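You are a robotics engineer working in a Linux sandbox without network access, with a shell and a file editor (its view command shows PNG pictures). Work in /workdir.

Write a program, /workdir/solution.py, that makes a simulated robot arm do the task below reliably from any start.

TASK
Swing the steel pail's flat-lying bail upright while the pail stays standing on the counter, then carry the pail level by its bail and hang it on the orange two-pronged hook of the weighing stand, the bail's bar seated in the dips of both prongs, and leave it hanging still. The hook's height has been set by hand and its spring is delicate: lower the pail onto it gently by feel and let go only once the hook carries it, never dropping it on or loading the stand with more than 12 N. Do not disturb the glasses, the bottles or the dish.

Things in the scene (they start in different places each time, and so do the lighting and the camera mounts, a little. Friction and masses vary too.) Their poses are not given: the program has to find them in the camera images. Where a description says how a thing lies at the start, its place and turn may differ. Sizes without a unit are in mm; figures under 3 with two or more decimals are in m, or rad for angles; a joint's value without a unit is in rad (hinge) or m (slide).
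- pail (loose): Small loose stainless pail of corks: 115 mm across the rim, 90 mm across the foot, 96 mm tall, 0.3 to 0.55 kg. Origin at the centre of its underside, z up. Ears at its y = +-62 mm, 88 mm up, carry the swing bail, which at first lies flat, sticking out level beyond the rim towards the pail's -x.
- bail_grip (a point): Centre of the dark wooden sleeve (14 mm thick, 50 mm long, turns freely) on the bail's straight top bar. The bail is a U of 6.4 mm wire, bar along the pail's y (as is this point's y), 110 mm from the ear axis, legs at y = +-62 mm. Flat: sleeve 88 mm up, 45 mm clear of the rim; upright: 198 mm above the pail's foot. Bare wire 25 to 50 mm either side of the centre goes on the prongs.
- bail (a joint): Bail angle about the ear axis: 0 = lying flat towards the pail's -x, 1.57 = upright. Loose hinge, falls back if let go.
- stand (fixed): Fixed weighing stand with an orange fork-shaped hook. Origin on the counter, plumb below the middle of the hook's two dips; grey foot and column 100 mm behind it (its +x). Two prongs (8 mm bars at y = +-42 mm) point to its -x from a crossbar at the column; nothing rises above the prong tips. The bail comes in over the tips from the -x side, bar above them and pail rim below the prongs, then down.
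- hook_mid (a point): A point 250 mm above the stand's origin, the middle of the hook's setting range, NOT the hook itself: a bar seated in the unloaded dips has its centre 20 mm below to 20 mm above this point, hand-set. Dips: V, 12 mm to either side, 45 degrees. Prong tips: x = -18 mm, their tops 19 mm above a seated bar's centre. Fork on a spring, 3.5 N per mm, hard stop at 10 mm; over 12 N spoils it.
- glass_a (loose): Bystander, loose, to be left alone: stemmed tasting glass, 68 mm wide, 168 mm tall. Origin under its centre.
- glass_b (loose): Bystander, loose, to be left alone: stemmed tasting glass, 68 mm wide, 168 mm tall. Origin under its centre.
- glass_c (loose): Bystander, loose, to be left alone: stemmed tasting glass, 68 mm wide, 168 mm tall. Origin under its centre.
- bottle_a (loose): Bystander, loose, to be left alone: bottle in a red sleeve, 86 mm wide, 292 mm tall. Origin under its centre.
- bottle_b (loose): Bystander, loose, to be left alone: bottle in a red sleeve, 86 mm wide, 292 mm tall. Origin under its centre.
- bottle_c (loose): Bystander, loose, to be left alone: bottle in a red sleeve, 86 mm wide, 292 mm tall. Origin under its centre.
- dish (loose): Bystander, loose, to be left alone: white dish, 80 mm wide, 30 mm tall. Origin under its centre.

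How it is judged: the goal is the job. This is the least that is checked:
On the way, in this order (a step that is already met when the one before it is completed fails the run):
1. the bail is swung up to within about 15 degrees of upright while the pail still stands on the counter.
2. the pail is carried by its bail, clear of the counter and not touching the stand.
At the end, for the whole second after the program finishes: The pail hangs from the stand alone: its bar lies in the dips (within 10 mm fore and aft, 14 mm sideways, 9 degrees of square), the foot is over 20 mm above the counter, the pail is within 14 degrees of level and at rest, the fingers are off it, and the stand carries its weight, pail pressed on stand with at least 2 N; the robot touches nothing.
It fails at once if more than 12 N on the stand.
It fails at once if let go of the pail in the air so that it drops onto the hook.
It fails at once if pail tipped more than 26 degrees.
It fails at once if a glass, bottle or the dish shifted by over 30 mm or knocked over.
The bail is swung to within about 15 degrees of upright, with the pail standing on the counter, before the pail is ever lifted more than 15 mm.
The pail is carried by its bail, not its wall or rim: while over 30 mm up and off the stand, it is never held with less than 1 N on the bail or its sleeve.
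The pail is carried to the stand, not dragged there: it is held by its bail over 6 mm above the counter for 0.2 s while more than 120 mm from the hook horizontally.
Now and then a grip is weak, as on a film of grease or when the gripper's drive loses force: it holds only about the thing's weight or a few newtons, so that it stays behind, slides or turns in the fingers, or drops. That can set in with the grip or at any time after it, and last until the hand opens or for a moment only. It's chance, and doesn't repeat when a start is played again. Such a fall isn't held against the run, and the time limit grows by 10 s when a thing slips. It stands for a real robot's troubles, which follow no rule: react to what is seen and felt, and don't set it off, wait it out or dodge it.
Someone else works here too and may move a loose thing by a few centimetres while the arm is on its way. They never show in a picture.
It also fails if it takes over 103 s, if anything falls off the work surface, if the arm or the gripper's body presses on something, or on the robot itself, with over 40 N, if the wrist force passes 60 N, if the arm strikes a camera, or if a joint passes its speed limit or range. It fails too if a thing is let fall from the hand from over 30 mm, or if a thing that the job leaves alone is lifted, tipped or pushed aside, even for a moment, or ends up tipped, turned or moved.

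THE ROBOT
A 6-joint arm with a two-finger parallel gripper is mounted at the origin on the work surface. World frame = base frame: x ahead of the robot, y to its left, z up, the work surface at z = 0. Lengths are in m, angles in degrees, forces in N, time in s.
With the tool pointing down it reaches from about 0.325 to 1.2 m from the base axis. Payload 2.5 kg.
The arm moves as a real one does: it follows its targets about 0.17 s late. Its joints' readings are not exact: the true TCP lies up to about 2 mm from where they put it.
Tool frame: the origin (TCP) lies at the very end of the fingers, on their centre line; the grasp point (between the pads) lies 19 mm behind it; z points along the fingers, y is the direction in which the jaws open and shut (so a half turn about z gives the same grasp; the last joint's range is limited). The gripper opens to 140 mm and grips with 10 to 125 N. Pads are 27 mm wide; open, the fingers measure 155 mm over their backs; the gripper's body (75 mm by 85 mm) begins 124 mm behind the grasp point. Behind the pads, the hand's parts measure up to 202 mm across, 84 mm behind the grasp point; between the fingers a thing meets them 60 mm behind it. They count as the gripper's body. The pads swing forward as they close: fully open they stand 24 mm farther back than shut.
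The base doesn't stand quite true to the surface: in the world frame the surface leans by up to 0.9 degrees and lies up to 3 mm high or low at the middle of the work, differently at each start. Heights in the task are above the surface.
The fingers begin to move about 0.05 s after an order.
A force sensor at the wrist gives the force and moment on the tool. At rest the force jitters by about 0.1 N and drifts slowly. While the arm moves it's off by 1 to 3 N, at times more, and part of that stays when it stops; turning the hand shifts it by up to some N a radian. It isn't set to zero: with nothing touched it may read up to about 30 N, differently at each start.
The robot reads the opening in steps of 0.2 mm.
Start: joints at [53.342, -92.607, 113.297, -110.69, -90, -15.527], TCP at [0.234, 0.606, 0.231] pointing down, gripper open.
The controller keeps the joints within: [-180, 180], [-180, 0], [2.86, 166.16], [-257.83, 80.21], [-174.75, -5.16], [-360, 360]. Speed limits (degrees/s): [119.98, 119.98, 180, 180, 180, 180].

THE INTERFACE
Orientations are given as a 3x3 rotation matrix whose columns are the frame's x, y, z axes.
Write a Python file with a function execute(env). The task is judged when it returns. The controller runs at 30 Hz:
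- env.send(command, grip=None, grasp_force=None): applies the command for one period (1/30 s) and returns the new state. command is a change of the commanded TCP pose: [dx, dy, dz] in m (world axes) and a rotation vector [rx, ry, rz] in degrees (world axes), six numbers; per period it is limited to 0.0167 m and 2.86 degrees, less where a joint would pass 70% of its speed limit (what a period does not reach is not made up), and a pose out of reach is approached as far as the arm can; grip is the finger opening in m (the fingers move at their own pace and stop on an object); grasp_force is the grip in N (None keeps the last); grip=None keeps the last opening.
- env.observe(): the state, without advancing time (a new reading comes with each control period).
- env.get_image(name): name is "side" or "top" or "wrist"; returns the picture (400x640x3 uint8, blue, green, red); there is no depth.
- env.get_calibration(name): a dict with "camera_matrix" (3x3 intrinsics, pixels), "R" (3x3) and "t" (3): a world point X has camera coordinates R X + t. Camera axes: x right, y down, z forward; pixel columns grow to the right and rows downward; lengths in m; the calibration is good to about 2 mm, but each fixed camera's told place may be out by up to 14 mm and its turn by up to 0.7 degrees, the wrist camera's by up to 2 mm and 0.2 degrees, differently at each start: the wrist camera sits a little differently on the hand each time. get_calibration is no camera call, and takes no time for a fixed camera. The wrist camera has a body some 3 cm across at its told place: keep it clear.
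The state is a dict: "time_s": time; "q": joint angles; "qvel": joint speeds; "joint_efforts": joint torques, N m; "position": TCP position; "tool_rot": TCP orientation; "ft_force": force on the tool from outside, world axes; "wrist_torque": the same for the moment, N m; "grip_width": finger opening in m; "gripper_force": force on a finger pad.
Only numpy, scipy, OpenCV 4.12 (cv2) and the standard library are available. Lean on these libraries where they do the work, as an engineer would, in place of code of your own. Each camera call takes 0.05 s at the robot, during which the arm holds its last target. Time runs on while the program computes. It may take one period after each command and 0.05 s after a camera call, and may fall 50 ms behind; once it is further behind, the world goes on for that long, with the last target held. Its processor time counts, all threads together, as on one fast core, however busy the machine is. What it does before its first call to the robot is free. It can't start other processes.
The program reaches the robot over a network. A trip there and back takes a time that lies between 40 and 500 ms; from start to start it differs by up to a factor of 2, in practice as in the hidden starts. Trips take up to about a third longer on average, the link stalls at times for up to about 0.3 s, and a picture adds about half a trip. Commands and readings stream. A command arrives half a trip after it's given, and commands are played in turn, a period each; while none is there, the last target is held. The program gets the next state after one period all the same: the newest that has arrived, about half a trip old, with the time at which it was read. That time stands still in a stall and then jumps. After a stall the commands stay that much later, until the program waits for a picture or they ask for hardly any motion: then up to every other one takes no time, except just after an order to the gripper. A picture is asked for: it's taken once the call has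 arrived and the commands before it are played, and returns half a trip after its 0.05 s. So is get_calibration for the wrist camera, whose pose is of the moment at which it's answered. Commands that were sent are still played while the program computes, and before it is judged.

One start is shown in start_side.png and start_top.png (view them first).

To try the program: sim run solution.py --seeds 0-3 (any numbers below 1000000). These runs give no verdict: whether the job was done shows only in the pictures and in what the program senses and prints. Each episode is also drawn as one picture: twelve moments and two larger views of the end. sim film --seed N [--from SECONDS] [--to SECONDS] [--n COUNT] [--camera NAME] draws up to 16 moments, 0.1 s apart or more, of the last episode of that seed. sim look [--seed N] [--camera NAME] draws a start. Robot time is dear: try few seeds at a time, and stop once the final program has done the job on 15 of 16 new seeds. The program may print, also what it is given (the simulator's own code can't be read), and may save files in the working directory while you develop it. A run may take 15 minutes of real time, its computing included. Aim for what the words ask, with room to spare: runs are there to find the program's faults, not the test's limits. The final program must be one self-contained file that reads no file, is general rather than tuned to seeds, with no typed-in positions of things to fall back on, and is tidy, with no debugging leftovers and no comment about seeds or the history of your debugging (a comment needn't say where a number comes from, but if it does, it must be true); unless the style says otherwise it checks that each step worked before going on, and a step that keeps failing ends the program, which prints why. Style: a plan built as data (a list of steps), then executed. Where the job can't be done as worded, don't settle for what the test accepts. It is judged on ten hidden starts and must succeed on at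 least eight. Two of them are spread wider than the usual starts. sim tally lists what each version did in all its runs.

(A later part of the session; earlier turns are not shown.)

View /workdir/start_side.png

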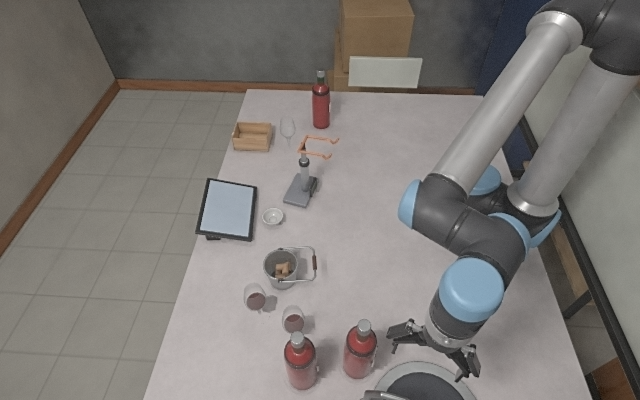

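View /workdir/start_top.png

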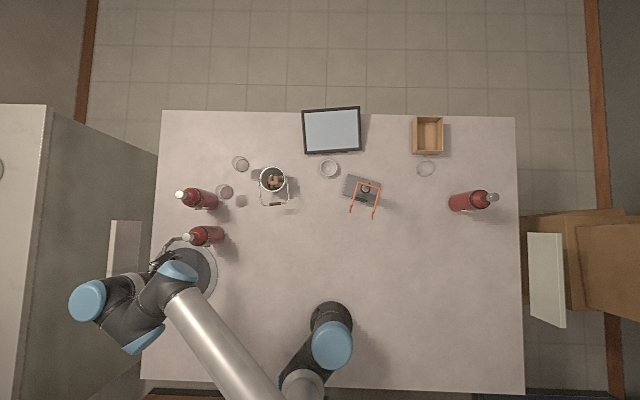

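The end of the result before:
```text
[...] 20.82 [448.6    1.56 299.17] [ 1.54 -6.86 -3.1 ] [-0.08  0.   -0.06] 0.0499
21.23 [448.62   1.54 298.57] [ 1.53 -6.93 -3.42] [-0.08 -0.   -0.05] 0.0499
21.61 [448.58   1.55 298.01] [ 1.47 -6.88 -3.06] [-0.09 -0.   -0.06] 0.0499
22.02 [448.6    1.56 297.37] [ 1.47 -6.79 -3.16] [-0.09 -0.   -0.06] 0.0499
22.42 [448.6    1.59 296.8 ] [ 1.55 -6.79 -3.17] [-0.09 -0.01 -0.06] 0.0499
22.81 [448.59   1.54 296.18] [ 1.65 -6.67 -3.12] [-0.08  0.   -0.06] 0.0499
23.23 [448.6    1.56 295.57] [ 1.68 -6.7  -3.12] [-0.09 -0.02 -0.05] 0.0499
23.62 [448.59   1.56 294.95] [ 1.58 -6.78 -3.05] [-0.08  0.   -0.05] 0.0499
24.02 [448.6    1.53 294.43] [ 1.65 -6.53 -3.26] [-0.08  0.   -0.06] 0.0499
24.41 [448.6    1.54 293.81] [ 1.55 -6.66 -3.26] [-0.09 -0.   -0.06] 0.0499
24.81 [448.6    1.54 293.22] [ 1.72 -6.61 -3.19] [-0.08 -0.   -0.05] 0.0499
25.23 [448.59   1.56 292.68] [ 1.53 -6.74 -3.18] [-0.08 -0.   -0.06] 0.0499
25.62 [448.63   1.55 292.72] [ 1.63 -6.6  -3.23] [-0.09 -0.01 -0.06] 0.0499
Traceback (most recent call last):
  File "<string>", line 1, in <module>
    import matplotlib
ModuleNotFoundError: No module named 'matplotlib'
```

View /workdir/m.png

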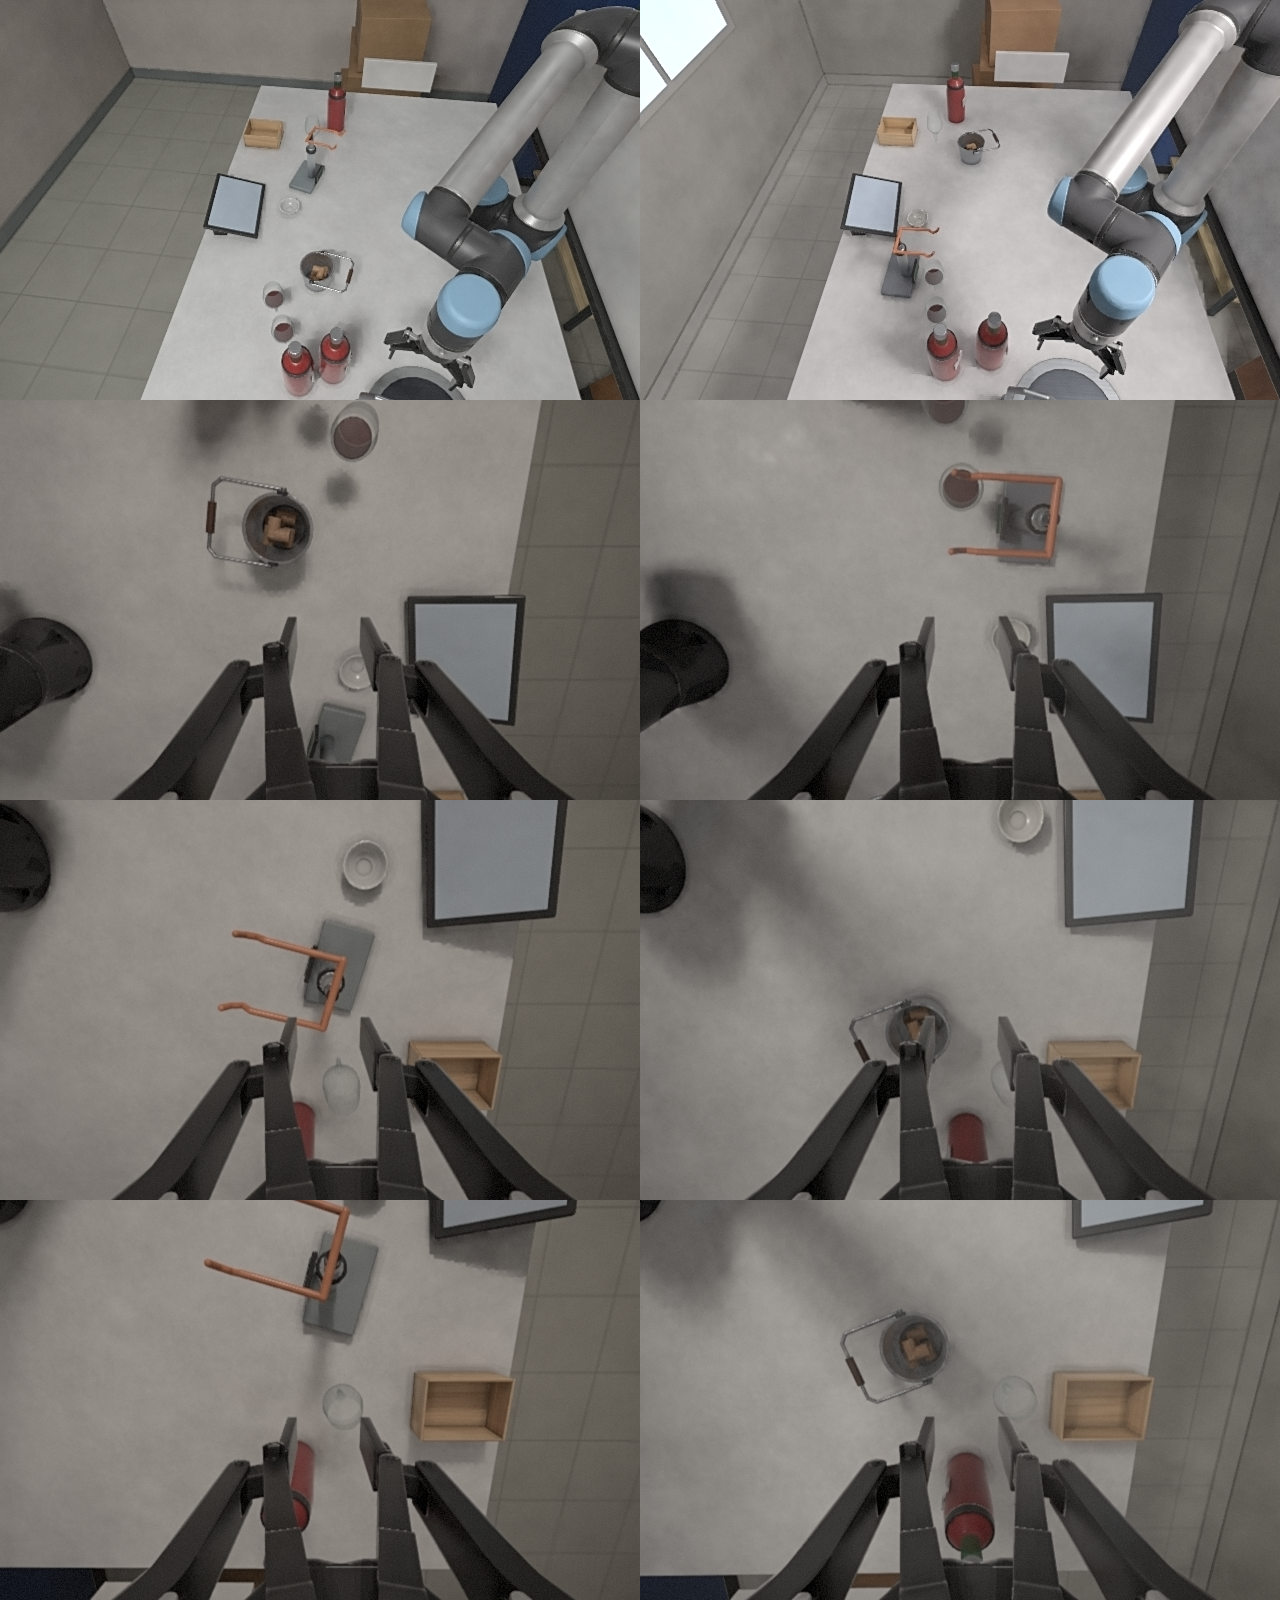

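```bash
cd /workdir; cat > t1.py <<'E'
import cv2,numpy as np,pickle,glob
np.set_printoptions(precision=3,suppress=True)
A,_=pickle.load(open('d/a3781.pkl','rb'));B,_=pickle.load(open('d/a9557.pkl','rb'))
def tri(*v):
    M=np.zeros((3,3));b=np.zeros(3)
    for c,px in v:
        o=-c['R'].T@c['t'];d=c['R'].T@np.linalg.solve(c['camera_matrix'],[*px,1]);d/=np.linalg.norm(d);P=np.eye(3)-np.outer(d,d);M+=P;b+=P@o
    return np.linalg.solve(M,b)
print('glass',tri((B[1][2],(294,276)),(B[2][2],(321,87))))
print('tip',tri((B[1][2],(293,252)),(B[2][2],(313,71))),tri((B[1][2],(299,229)),(B[2][2],(310,151))))
r=[]
for im,(x,y) in ((A[2][1],(260,125)),(B[5][1],(255,155)),(A[4][1],(285,175)),(B[2][1],(360,115))):
    c=im[y-65:y+65,x-75:x+75];f=c.astype(np.float32)
    red=(f[...,2]-f[...,1])/(f.sum(2)+15); o=(f[...,2]-f[...,0])/(f.sum(2)+15); gb=(f[...,1]-f[...,0])/(f.sum(2)+15)
    r.append(np.vstack([c]+[cv2.cvtColor(np.clip(k*900,0,255).astype(np.uint8),8) for k in (red,gb)]))
cv2.imwrite('m.png',cv2.resize(np.hstack(r),None,fx=3.2,fy=3.2,interpolation=cv2.INTER_CUBIC))
print(A[2][1][117,203:219]);print(A[4][1][140:156,290]);print(B[2][1][87,321],A[2][1][130,280],B[5][1][280,325])
E
python3 t1.py
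```

View /workdir/m.png

```text
glass [0.592 0.337 0.106]
tip [0.585 0.337 0.249] [0.579 0.253 0.242]
[[137 142 149]
 [139 144 151]
 [135 141 149]
 [114 120 129]
 [ 43  50  62]
 [ 31  38  52]
 [ 36  44  59]
 [ 40  47  63]
 [ 36  43  58]
 [ 35  41  55]
 [ 27  33  45]
 [ 38  43  54]
 [ 89  94 102]
 [134 139 146]
 [136 141 147]
 [134 139 145]]
[[137 143 153]
 [137 145 158]
 [128 139 159]
 [110 124 152]
 [ 95 112 148]
 [102 122 164]
 [ 97 117 163]
 [ 75  95 140]
 [ 62  80 121]
 [ 55  71 104]
 [ 87 100 125]
 [121 130 148]
 [132 139 151]
 [130 136 144]
 [131 137 143]
 [132 138 144]]
[67 69 83] [ 81  99 124] [48 50 77]
```

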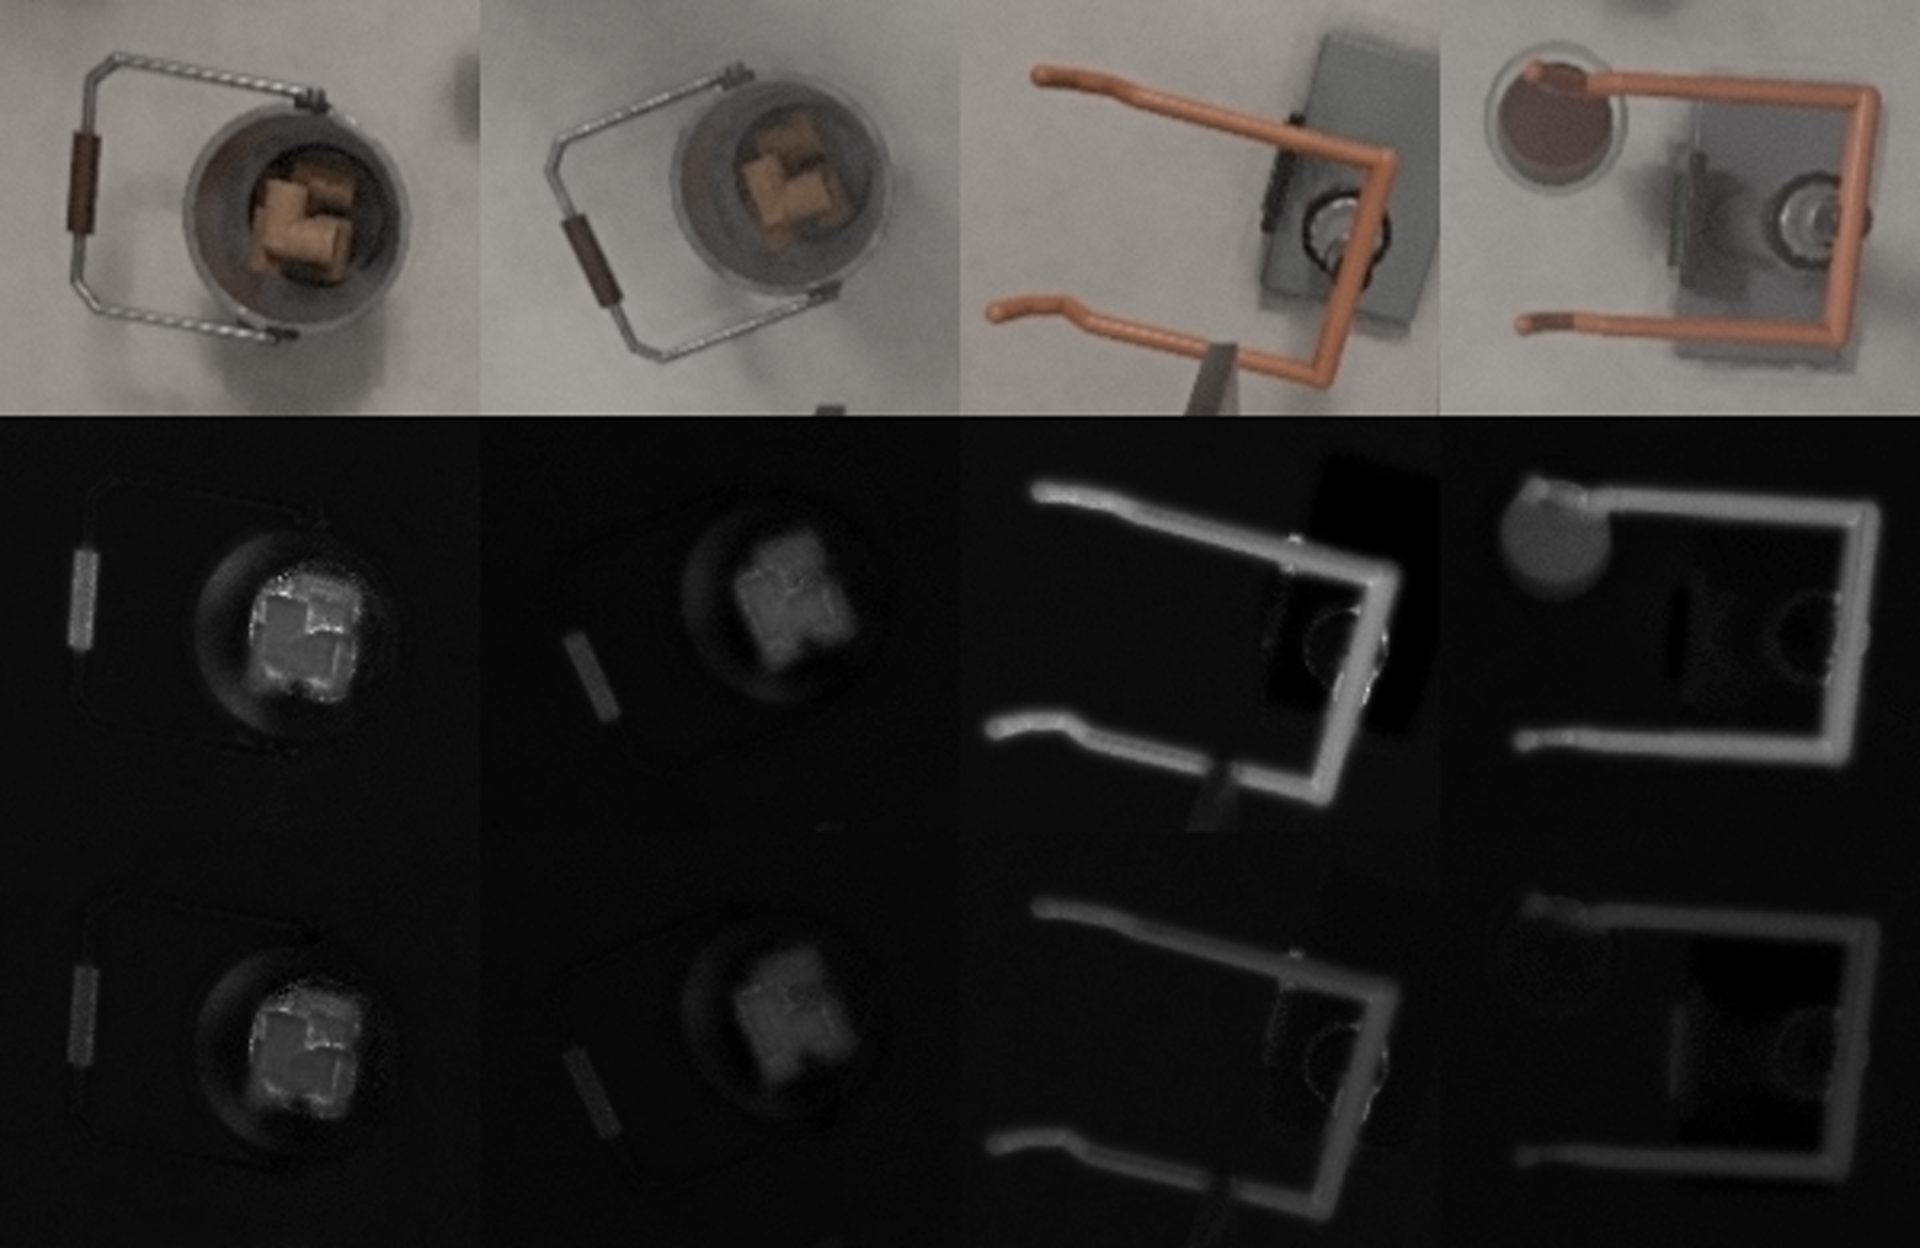

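```bash
cd /workdir; for s in $(seq 7 46); do f=$(sim look --seed $s --camera top | sed 's/picture: //'); cp $f d/top_$s.png; done; for s in 1 2 3 4 5 6; do cp pics/look_$s.png d/top_$s.png; done; python3 -c "
import cv2,numpy as np
I=[cv2.putText(cv2.imread(f'd/top_{i}.png')[95:275,140:530].copy(),str(i),(5,20),0,.6,(0,255,255),2) for i in range(7,47)]
cv2.imwrite('m.png',np.vstack([np.hstack(I[k:k+5]) for k in range(0,40,5)]))"
```

View /workdir/m.png

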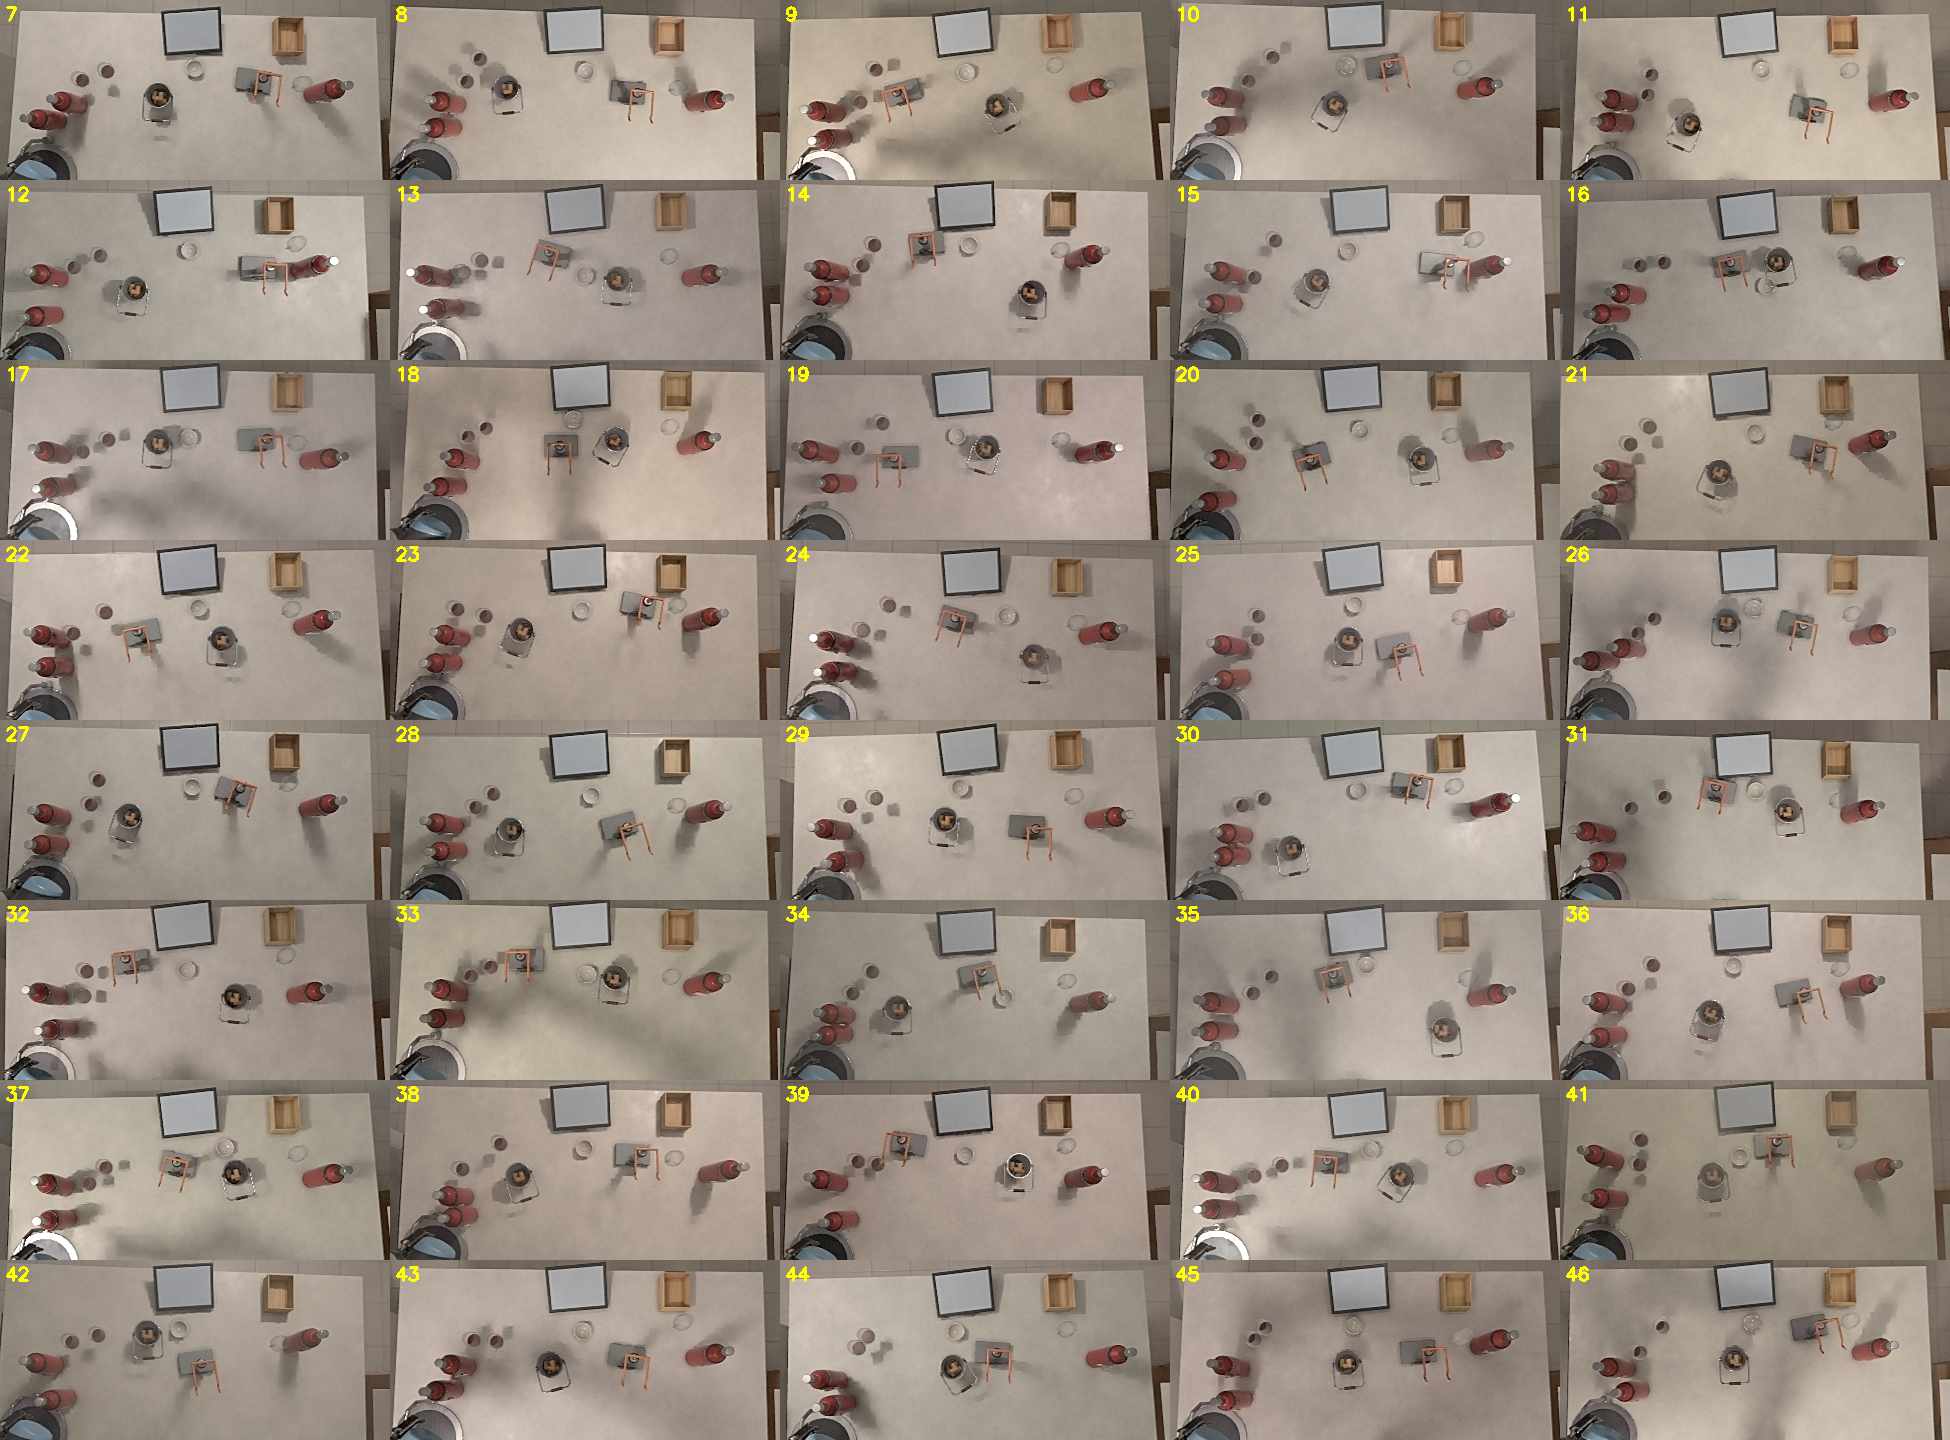

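```bash
cd /workdir; cat > vis.py <<'E'
"""Swing a pail's bail upright, carry the pail by it and hang it on a weighing stand.

Units are m, rad, N and s. The plan is the list PLAN at the end of the file.
"""
from collections import Counter, deque, namedtuple

import cv2
import numpy as np
from scipy.ndimage import map_coordinates
from scipy.optimize import least_squares
from scipy.spatial.distance import cdist
from scipy.spatial.transform import Rotation

UP = np.array([0.0, 0.0, 1.0])

# Pail.
RIM_RADIUS, RIM_HEIGHT = 0.0575, 0.096
EAR_HEIGHT, BAIL_LENGTH, BAIL_HALF_WIDTH = 0.088, 0.110, 0.066
SLEEVE_RADIUS, SLEEVE_HALF_LENGTH = 0.007, 0.025

# Fork, relative to the centre of a bar seated in its dips: rods as (from, to, radius).
HOOK_MID, HOOK_RANGE, HOOK_STIFFNESS = 0.250, 0.020, 3500.0
PRONG_Y, PRONG_RADIUS, COLUMN_X = 0.042, 0.004, 0.100
PRONG_XZ = [(COLUMN_X, 0.0018), (0.012, 0.0018), (0.0, -0.0102), (-0.012, 0.0018), (-0.018, 0.015)]
FORK_RODS = [((a[0], y, a[1]), (b[0], y, b[1]), PRONG_RADIUS)
             for y in (-PRONG_Y, PRONG_Y) for a, b in zip(PRONG_XZ, PRONG_XZ[1:])]
FORK_RODS.append(((COLUMN_X, -PRONG_Y, 0.0018), (COLUMN_X, PRONG_Y, 0.0018), 0.005))

# The part of the counter that is searched: centre and half sizes.
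WORK_CENTRE, WORK_HALF = (0.58, 0.0), (0.42, 0.68)


class StepFailed(Exception):
    """A step's check failed; `resume` names the step to go back to, if not the plan's own."""

    def __init__(self, why, resume=None):
        super().__init__(why)
        self.resume = resume


# ---------------------------------------------------------------- geometry

def unit(v):
    return v / np.linalg.norm(v, axis=-1, keepdims=True)


def wrap(angle, period=2 * np.pi):
    return (angle + period / 2) % period - period / 2


def turn(yaw):
    return Rotation.from_euler("z", yaw).as_matrix()


def place(pose, local):
    """World position of points given in the frame pose = (x, y, z, yaw, ...)."""
    return np.asarray(pose[:3]) + np.asarray(local) @ turn(pose[3]).T


def sleeve_centre(pail, angle=None):
    """For pail = (x, y, z, yaw, bail angle), optionally with the bail at another angle."""
    angle = pail[4] if angle is None else angle
    return place(pail, [-BAIL_LENGTH * np.cos(angle), 0, EAR_HEIGHT + BAIL_LENGTH * np.sin(angle)])


def sample_rods(rods, spacing, trim):
    """Points along rods' axes, with the rod's direction and radius at each."""
    rows = []
    for a, b, radius in rods:
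        span = np.subtract(b, a)
        length = np.linalg.norm(span)
        for s in np.linspace(trim, length - trim, int((length - 2 * trim) / spacing) + 2):
            rows.append([*(a + s * unit(span)), *unit(span), radius])
    rows = np.array(rows)
    return rows[:, :3], rows[:, 3:6], rows[:, 6:]


FORK_POINTS, FORK_AXES, FORK_RADII = sample_rods(FORK_RODS, 0.003, 0.006)
FORK_TIPS = np.array([(PRONG_XZ[-1][0], y, PRONG_XZ[-1][1]) for y in (-PRONG_Y, PRONG_Y)])


# ---------------------------------------------------------------- vision

class View:
    """A calibrated picture and its colour maps, all relative to the counter's own colour."""

    def __init__(self, image, calibration):
        self.K, self.R, self.t = (np.asarray(calibration[k], float) for k in ("camera_matrix", "R", "t"))
        self.eye = -self.R.T @ self.t
        pixels = image[::4, ::4].reshape(-1, 3).astype(np.float32)
        low, high = np.percentile(pixels[:, 1], [72, 92])
        counter = pixels[(pixels[:, 1] >= low) & (pixels[:, 1] <= high)]
        tint = np.median(counter / counter[:, 1:2], axis=0) * np.median(counter[:, 1])
        b, g, r = cv2.split(image.astype(np.float32) / tint.astype(np.float32))
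        self.dark = 1 - g
        self.orange = r - b
        self.red = (r - g) / (r + g + 0.1)
        self.yellow = (g - b) / (g + b + 0.1)

    def project(self, points, shift=(0.0, 0.0)):
        """Pixels of world points, with the camera moved by `shift` along its own x and y."""
        p = (points @ self.R.T + self.t - [*shift, 0]) @ self.K.T
        return p[..., :2] / p[..., 2:]


def lookup(image, pixels):
    return map_coordinates(image, [pixels[..., 1], pixels[..., 0]], order=1, mode="nearest")


def level_grid(centre, half, z, cell):
    """A level grid of world points; rows run along x and columns along y."""
    counts = np.round(np.broadcast_to(half, 2) / cell)
    x, y = np.meshgrid(*(c + cell * np.arange(-n, n + 1) for c, n in zip(centre, counts)), indexing="ij")
    return np.dstack([x, y, np.full_like(x, z)])


def rectify(view, image, grid):
    return cv2.remap(image, view.project(grid).astype(np.float32), None, cv2.INTER_LINEAR,
                     borderMode=cv2.BORDER_REPLICATE)


def correlate(image, template, floor):
    """Normalised correlation at every cell; contrast below `floor` counts for little."""
    template = (template - template.mean()).astype(np.float32)
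    variance = cv2.blur(image * image, template.shape) - cv2.blur(image, template.shape) ** 2
    response = cv2.filter2D(image, -1, template) / (template.size * template.std())
    return response / np.sqrt(np.maximum(variance, 0) + floor ** 2)


def disc(radius, half, cell):
    distance = np.linalg.norm(level_grid((0, 0), half, 0, cell), axis=2)
    return np.clip((radius - distance) / cell + 0.5, 0, 1)


def peak(score, grid):
    index = np.unravel_index(np.argmax(score), score.shape)
    return float(score[index]), grid[index]


def rod_outline(points, axes, radii, eye):
    """Both silhouette edges of round rods, as points and outward directions."""
    out = unit(np.cross(axes, points - eye))
    return np.vstack([points + radii * out, points - radii * out]), np.vstack([out, -out])


def fit_outline(outline, guess, spread, images, reaches):
    """Fit parameters so that a model's outline lies on the edges of some images.

    outline(params) gives, for each image, the pixels of the outline and of points just outside
    it; the images are brighter inside. Edges are sought within each of `reaches` pixels in turn.
    Returns the parameters and, for each image, the share of the outline that lies on an edge.
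    """
    guess = params = np.asarray(guess, float)
    for reach in reaches:
        offsets = np.arange(-reach, reach + 0.1, 0.25)
        edges = []
        for image, (pixels, outside) in zip(images, outline(params)):
            normals = unit(outside - pixels)
            line = pixels[:, None] + offsets[:, None] * normals[:, None]
            fall = lookup(image, line - normals[:, None]) - lookup(image, line + normals[:, None])
            strength = fall.max(axis=1, keepdims=True)
            crest = np.maximum(fall - 0.7 * strength, 1e-9)
            found = pixels + normals * (crest @ offsets / crest.sum(axis=1))[:, None]
            edges.append((found, normals, strength[:, 0] > max(0.03, 0.3 * np.median(strength))))

        def misses(p):
            return [((pixels - found) * normals).sum(axis=1)[seen]
                    for (pixels, _), (found, normals, seen) in zip(outline(p), edges)]

        params = least_squares(lambda p: np.concatenate([*misses(p), 0.5 * (p - guess) / spread]), params,
                               x_scale=spread, loss="cauchy", f_scale=reach / 4, max_nfev=12).x
    return params, [np.sum(np.abs(m) < 1.5) / len(e[2]) for m, e in zip(misses(params), edges)]


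def search_fork(view, centre, half, heights, yaws, cell):
    """Best match of the fork's plan view: (score, hook pose)."""
    middle = np.array([0.04, 0, 0])
    size = round(0.085 / cell)
    templates = []
    for yaw in yaws:
        template = np.zeros((2 * size + 1,) * 2, np.uint8)
        for a, b, _ in FORK_RODS:
            ends = ((np.array([a, b]) - middle) @ turn(yaw).T)[:, 1::-1] / cell + size
            cv2.polylines(template, [np.int32(np.round(16 * ends))], False, 255, 1, cv2.LINE_AA, 4)
        templates.append(cv2.GaussianBlur(np.float32(template), (0, 0), 0.004 / cell))
    best = (-1.0, None)
    for z in heights:
        grid = level_grid(centre, half, z, cell)
        thin = cv2.morphologyEx(rectify(view, view.orange, grid), cv2.MORPH_TOPHAT,
                                np.ones((round(0.014 / cell) * 2 + 1,) * 2, np.uint8))
        for yaw, template in zip(yaws, templates):
            score, at = peak(correlate(thin, template, 0.02), grid)
            if score > best[0]:
                best = (score, np.array([*(at - turn(yaw) @ middle), yaw]))
    return best


def fit_fork(views, hook):
    """Hook pose, the wrist camera's sideways mounting error, and the fit's quality."""
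    def outline(p):
        rot = Rotation.from_euler("ZYX", p[3:6]).as_matrix()
        tips = p[:3] + FORK_TIPS @ rot.T
        for view in views:
            points, out = rod_outline(p[:3] + FORK_POINTS @ rot.T, FORK_AXES @ rot.T, FORK_RADII, view.eye)
            sight = tips - view.eye
            ahead = unit(np.cross(sight, np.cross(sight, rot[:, 0])))
            points, out = np.vstack([points, tips + PRONG_RADIUS * ahead]), np.vstack([out, ahead])
            points = points + p[8] * out  # colour bleeds a little past the true edge
            yield view.project(points, p[6:8]), view.project(points + 0.001 * out, p[6:8])

    spread = np.array([0.02, 0.02, 0.02, 0.2, 0.005, 0.005, 0.003, 0.003, 0.001])
    images = [cv2.GaussianBlur(view.orange, (0, 0), 0.7) for view in views]
    p, shares = fit_outline(outline, [*hook, 0, 0, 0, 0, 0], spread, images, (12, 7, 4, 3))
    print('fork', p.round(4), np.round(shares, 2))  #DBG
    return p[:4], p[6:8], min(shares)


def search_pail(view, centre, half, cell):
    """Best match of a dark disc with corks in it: (score, centre of the rim)."""
    grid = level_grid(centre, half, RIM_HEIGHT, cell)
    body = correlate(rectify(view, view.dark, grid), disc(RIM_RADIUS - 0.002, 0.075, cell), 0.05)
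    cork_map = np.clip(np.minimum(view.yellow, 3 * view.yellow - view.red), 0, 0.06)
    corks = correlate(rectify(view, cork_map, grid - 0.04 * UP), disc(0.030, 0.065, cell), 0.005)
    return peak(np.maximum(body, 0) * np.maximum(corks, 0), grid)


def sleeve_contrast(view, centres, axes):
    """How much darker and redder than both of its sides a sleeve at each of these places looks."""
    along = np.linspace(-0.9, 0.9, 9)[:, None] * SLEEVE_HALF_LENGTH
    points = centres[:, None] + along * axes[:, None]
    aside = unit(np.cross(axes, centres - view.eye))[:, None] * 1.8 * SLEEVE_RADIUS
    wood = view.dark + 4 * np.clip(view.red, 0, 0.08)
    middle, left, right = (lookup(wood, view.project(points + k * aside)) for k in (0, -1, 1))
    return np.minimum(middle - np.maximum(left, right), 0.6).mean(axis=1)


def search_bail(views, rim):
    """Best match of the sleeve over all turns of a pail and angles of its bail: (score, pail)."""
    yaw, angle = (a.ravel() for a in np.meshgrid(np.radians(np.arange(-180, 180, 3)),
                                                 np.radians(np.arange(0, 91, 3))))
    frames = turn(yaw)
    foot = rim - RIM_HEIGHT * UP
    centres = foot + EAR_HEIGHT * UP + BAIL_LENGTH * (
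        np.sin(angle)[:, None] * UP - np.cos(angle)[:, None] * frames[:, :, 0])
    score = np.mean([sleeve_contrast(view, centres, frames[:, :, 1]) for view in views], axis=0)
    best = np.argmax(score)
    return score[best], np.array([*foot, yaw[best], angle[best]])


def sleeve_outline(centre, axis, eye):
    along = np.linspace(-0.85, 0.85, 14)[:, None] * SLEEVE_HALF_LENGTH
    points, out = rod_outline(centre + along * axis, axis, SLEEVE_RADIUS, eye)
    around = np.linspace(-0.8, 0.8, 6)[:, None]
    for direction in (axis, -axis):
        end = centre + SLEEVE_HALF_LENGTH * direction
        facing = (eye - end) @ direction
        bulge = -np.copysign(1, facing) * unit(eye - end - facing * direction)
        arc = end + SLEEVE_RADIUS * (np.cos(around) * bulge + np.sin(around) * out[0])
        points, out = np.vstack([points, arc]), np.vstack([out, np.tile(direction, (len(arc), 1))])
    return points, out


def fit_pail(views, pail, spread):
    """Refine a pail's pose and bail angle on the edges of its sleeve and rim: (pail, quality)."""
    radial = turn(np.linspace(0, 2 * np.pi, 48, endpoint=False))[:, :, 0]

    def outline(p):
        rim = p[:3] + RIM_HEIGHT * UP + p[5] * radial, radial
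        for view in views:
            for points, out in (sleeve_outline(sleeve_centre(p), turn(p[3])[:, 1], view.eye), rim):
                yield view.project(points), view.project(points + 0.001 * out)

    images = [view.dark for view in views for _ in ("sleeve", "rim")]
    p, shares = fit_outline(outline, [*pail, RIM_RADIUS], np.array([*spread, 0.002]), images, (7, 4, 3))
    print('pail', p.round(4), np.round(shares, 2))  #DBG
    return p[:5], min(np.mean(shares[::2]), np.mean(shares[1::2]))

E
cat > t2.py <<'E'
from vis import *
import pickle,time
np.set_printoptions(precision=4,suppress=True)
A,_=pickle.load(open('d/a3781.pkl','rb'));B,_=pickle.load(open('d/a9557.pkl','rb'))
I=[]
for i in range(1,47):
    im=cv2.imread(f'd/top_{i}.png');v=View(im,A[0][2]);t=time.process_time()
    s,h=search_fork(v,WORK_CENTRE,WORK_HALF,[.25],np.radians(np.arange(-180,180,6)),.004)
    s2,r=search_pail(v,WORK_CENTRE,WORK_HALF,.004); s3,p=search_bail([v],r)
    print(i,'%.2f %.2f %.2f'%(s,s2,s3),h,p,'%.2f'%(time.process_time()-t))
    for q in v.project(np.vstack([place(h,FORK_POINTS[::4]),r,sleeve_centre(p)])): cv2.circle(im,tuple(np.int32(q.round())),1,(0,255,0),-1)
    I.append(im[95:275,140:530])
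cv2.imwrite('m.png',np.vstack([np.hstack(I[k:k+5]) for k in range(0,45,5)]))
for D,fi,pi in((A,[4],[2]),(B,[2],[5])):
    v=View(*D[0][1:3]);s,h=search_fork(v,WORK_CENTRE,WORK_HALF,[.25],np.radians(np.arange(-180,180,6)),.004);print(h)
    s2,r=search_pail(v,WORK_CENTRE,WORK_HALF,.004);print(r)
    V=[View(*D[i][1:3]) for i in fi];t=time.process_time()
    s,h=search_fork(V[0],place(h,[.04,0,0])[:2],.14,np.arange(.225,.28,.01),h[3]+np.radians(np.arange(-9,10,3)),.002);print(s,h)
    fit_fork(V,h);print(time.process_time()-t)
    V=[View(*D[i][1:3]) for i in pi]
    s,r=search_pail(V[0],r[:2],.2,.002);s3,p=search_bail(V,r);print(s,s3,p)
    fit_pail(V,p,[.02,.02,.004,.3,.2]);print(time.process_time()-t)
E
python3 t2.py
```

View /workdir/m.png

```text
1 0.83 0.66 0.60 [0.596 0.288 0.25  0.   ] [ 0.532  -0.312   0.      0.4189  0.    ] 0.25
2 0.86 0.56 0.60 [ 0.518  -0.1676  0.25   -0.3142] [ 0.532   0.276   0.     -0.2094  0.    ] 0.25
3 0.87 0.65 0.60 [ 0.5809  0.1843  0.25   -0.2094] [ 0.584  -0.296   0.      0.1571  0.    ] 0.25
4 0.86 0.72 0.60 [ 0.5409 -0.2517  0.25   -0.2094] [ 0.628   0.156   0.     -0.6807  0.0524] 0.24
5 0.86 0.65 0.60 [ 0.5889  0.2923  0.25   -0.2094] [ 0.48   -0.292   0.     -0.2618  0.    ] 0.25
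6 0.85 0.72 0.58 [ 0.5682 -0.1118  0.25   -0.1047] [ 0.504   0.084   0.     -0.5236  0.    ] 0.26
7 0.84 0.51 0.45 [ 0.5522 -0.2918  0.25   -0.1047] [ 0.58    0.132   0.     -0.1047  0.    ] 0.25
8 0.87 0.65 0.60 [ 0.4842 -0.2278  0.25   -0.1047] [0.608  0.316  0.     0.0524 0.    ] 0.25
9 0.86 0.58 0.60 [0.486  0.2716 0.25   0.3142] [ 0.536  -0.128   0.      0.5236  0.    ] 0.25
10 0.87 0.65 0.60 [ 0.6049 -0.1403  0.25    0.2094] [ 0.54    0.104   0.     -0.5236  0.    ] 0.25
11 0.86 0.58 0.60 [ 0.4089 -0.2517  0.25   -0.2094] [ 0.448   0.26    0.     -0.4189  0.    ] 0.25
12 0.82 0.56 0.60 [ 0.5082 -0.3238  0.25   -0.1047] [ 0.516   0.236   0.     -0.1571  0.    ] 0.25
13 0.85 0.62 0.60 [ 0.57    0.1604  0.25   -0.3142] [ 0.564  -0.172   0.     -0.0524  0.    ] 0.25
14 0.86 0.59 0.53 [0.6162 0.1838 0.25   0.1047] [ 0.508 -0.28   0.     0.     0.   ] 0.25
15 0.81 0.63 0.60 [ 0.5322 -0.3678  0.25   -0.1047] [ 0.552   0.184   0.     -0.4712  0.1571] 0.25
16 0.88 0.51 0.60 [0.5289 0.0637 0.25   0.2094] [ 0.648  -0.132   0.      0.1571  0.    ] 0.25
17 0.85 0.62 0.60 [ 0.54  -0.316  0.25   0.   ] [ 0.64    0.136   0.     -0.0524  0.    ] 0.25
18 0.84 0.65 0.60 [0.508 0.084 0.25  0.   ] [ 0.652  -0.164   0.     -0.5236  0.    ] 0.25
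19 0.85 0.57 0.60 [0.46  0.316 0.25  0.   ] [ 0.616  -0.08    0.     -0.3142  0.    ] 0.25
20 0.88 0.58 0.59 [0.458  0.1756 0.25   0.3142] [ 0.564  -0.276   0.      0.1047  0.3142] 0.25
21 0.86 0.57 0.60 [ 0.5049 -0.2717  0.25   -0.2094] [ 0.504   0.128   0.     -0.4189  0.    ] 0.25
22 0.87 0.67 0.60 [0.4849 0.1957 0.25   0.2094] [ 0.564  -0.148   0.     -0.0524  0.    ] 0.25
23 0.85 0.61 0.53 [ 0.6169 -0.2637  0.25   -0.2094] [ 0.6     0.252   0.     -0.3665  0.    ] 0.25
24 0.85 0.70 0.60 [ 0.5489  0.0843  0.25   -0.2094] [ 0.488 -0.288  0.     0.     0.   ] 0.25
25 0.87 0.65 0.58 [ 0.4209 -0.1883  0.25    0.2094] [ 0.56    0.044   0.     -0.0524  0.    ] 0.25
26 0.86 0.63 0.60 [ 0.5129 -0.1957  0.25   -0.2094] [ 0.64    0.096   0.     -0.0524  0.2618] 0.25
27 0.87 0.56 0.51 [ 0.594  -0.1836  0.25   -0.3142] [ 0.576   0.264   0.     -0.3142  0.    ] 0.25
28 0.85 0.59 0.60 [ 0.426  -0.2244  0.25    0.3142] [ 0.512   0.292   0.     -0.1047  0.0524] 0.25
29 0.85 0.57 0.60 [ 0.4162 -0.2598  0.25   -0.1047] [ 0.56    0.104   0.     -0.1047  0.    ] 0.25
30 0.86 0.64 0.60 [ 0.6209 -0.2197  0.25   -0.2094] [0.432  0.292  0.     0.1571 0.    ] 0.25
31 0.90 0.52 0.60 [ 0.5889  0.1603  0.25   -0.2094] [ 0.6    -0.172   0.      0.1047  0.2094] 0.25
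32 0.86 0.54 0.60 [0.6202 0.2558 0.25   0.1047] [ 0.58   -0.208   0.     -0.1047  0.    ] 0.25
33 0.85 0.52 0.60 [0.632 0.248 0.25  0.   ] [ 0.66   -0.16    0.     -0.1047  0.    ] 0.25
34 0.84 0.64 0.60 [ 0.5729 -0.0723  0.25    0.2094] [0.52  0.312 0.    0.    0.   ] 0.25
35 0.84 0.60 0.60 [0.566  0.0876 0.25   0.3142] [ 0.432  -0.38    0.      0.0524  0.    ] 0.25
36 0.86 0.66 0.49 [ 0.4849 -0.2443  0.25    0.2094] [ 0.5     0.164   0.     -0.3142  0.1047] 0.25
37 0.87 0.60 0.60 [ 0.5249  0.0763  0.25   -0.2094] [ 0.592  -0.208   0.      0.2094  0.    ] 0.25
38 0.85 0.60 0.60 [ 0.568 -0.256  0.25   0.   ] [0.576  0.264  0.     0.3142 0.    ] 0.25
39 0.84 0.46 0.60 [ 0.6202  0.3002  0.25   -0.1047] [ 0.624  -0.216   0.      0.0524  0.    ] 0.24
40 0.85 0.62 0.60 [ 0.5362  0.1442  0.25   -0.1047] [ 0.584 -0.188  0.    -0.576  0.   ] 0.25
41 0.85 0.52 0.27 [ 0.6162 -0.1202  0.25    0.1047] [0.58   0.16   0.     0.1571 0.    ] 0.24
42 0.84 0.62 0.54 [ 0.4362 -0.0642  0.25    0.1047] [0.676  0.184  0.     0.1047 0.0524] 0.25
43 0.85 0.63 0.60 [ 0.4602 -0.2078  0.25   -0.1047] [0.54   0.124  0.     0.2618 0.    ] 0.25
44 0.87 0.53 0.57 [ 0.4842 -0.1038  0.25   -0.1047] [0.528  0.064  0.     0.5236 0.2094] 0.25
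45 0.84 0.58 0.59 [ 0.4922 -0.2922  0.25    0.1047] [0.548  0.052  0.     0.1047 0.1571] 0.24
46 0.86 0.66 0.60 [ 0.6049 -0.3163  0.25    0.2094] [0.564  0.064  0.     0.0524 0.    ] 0.24
[ 0.518  -0.1676  0.25   -0.3142]
[0.532 0.276 0.096]
0.9264708161354065 [ 0.5094 -0.1696  0.255  -0.2618]
fork [ 0.51   -0.1709  0.2517 -0.2649  0.0457  0.0036 -0.     -0.     -0.0001] [0.97]
0.1311351709999986
0.6693363785743713 0.6 [ 0.522   0.276   0.     -0.1571  0.    ]
pail [ 0.5212  0.2747 -0.005  -0.1705 -0.0222  0.0544] [0.9  0.69]
0.2038367189999999
[ 0.5842  0.3082  0.25   -0.1047]
[ 0.504 -0.284  0.096]
0.9254899024963379 [ 0.6021  0.2941  0.225  -0.0524]
fork [ 0.6016  0.2947  0.2305 -0.052   0.0675 -0.0004  0.     -0.0001 -0.0002] [0.98]
0.134516992
0.7398720979690552 0.6 [ 0.516  -0.306   0.      0.3665  0.    ]
pail [ 0.5151 -0.3072 -0.0029  0.3639 -0.0242  0.0537] [1.   0.81]
0.20057600799999875
```

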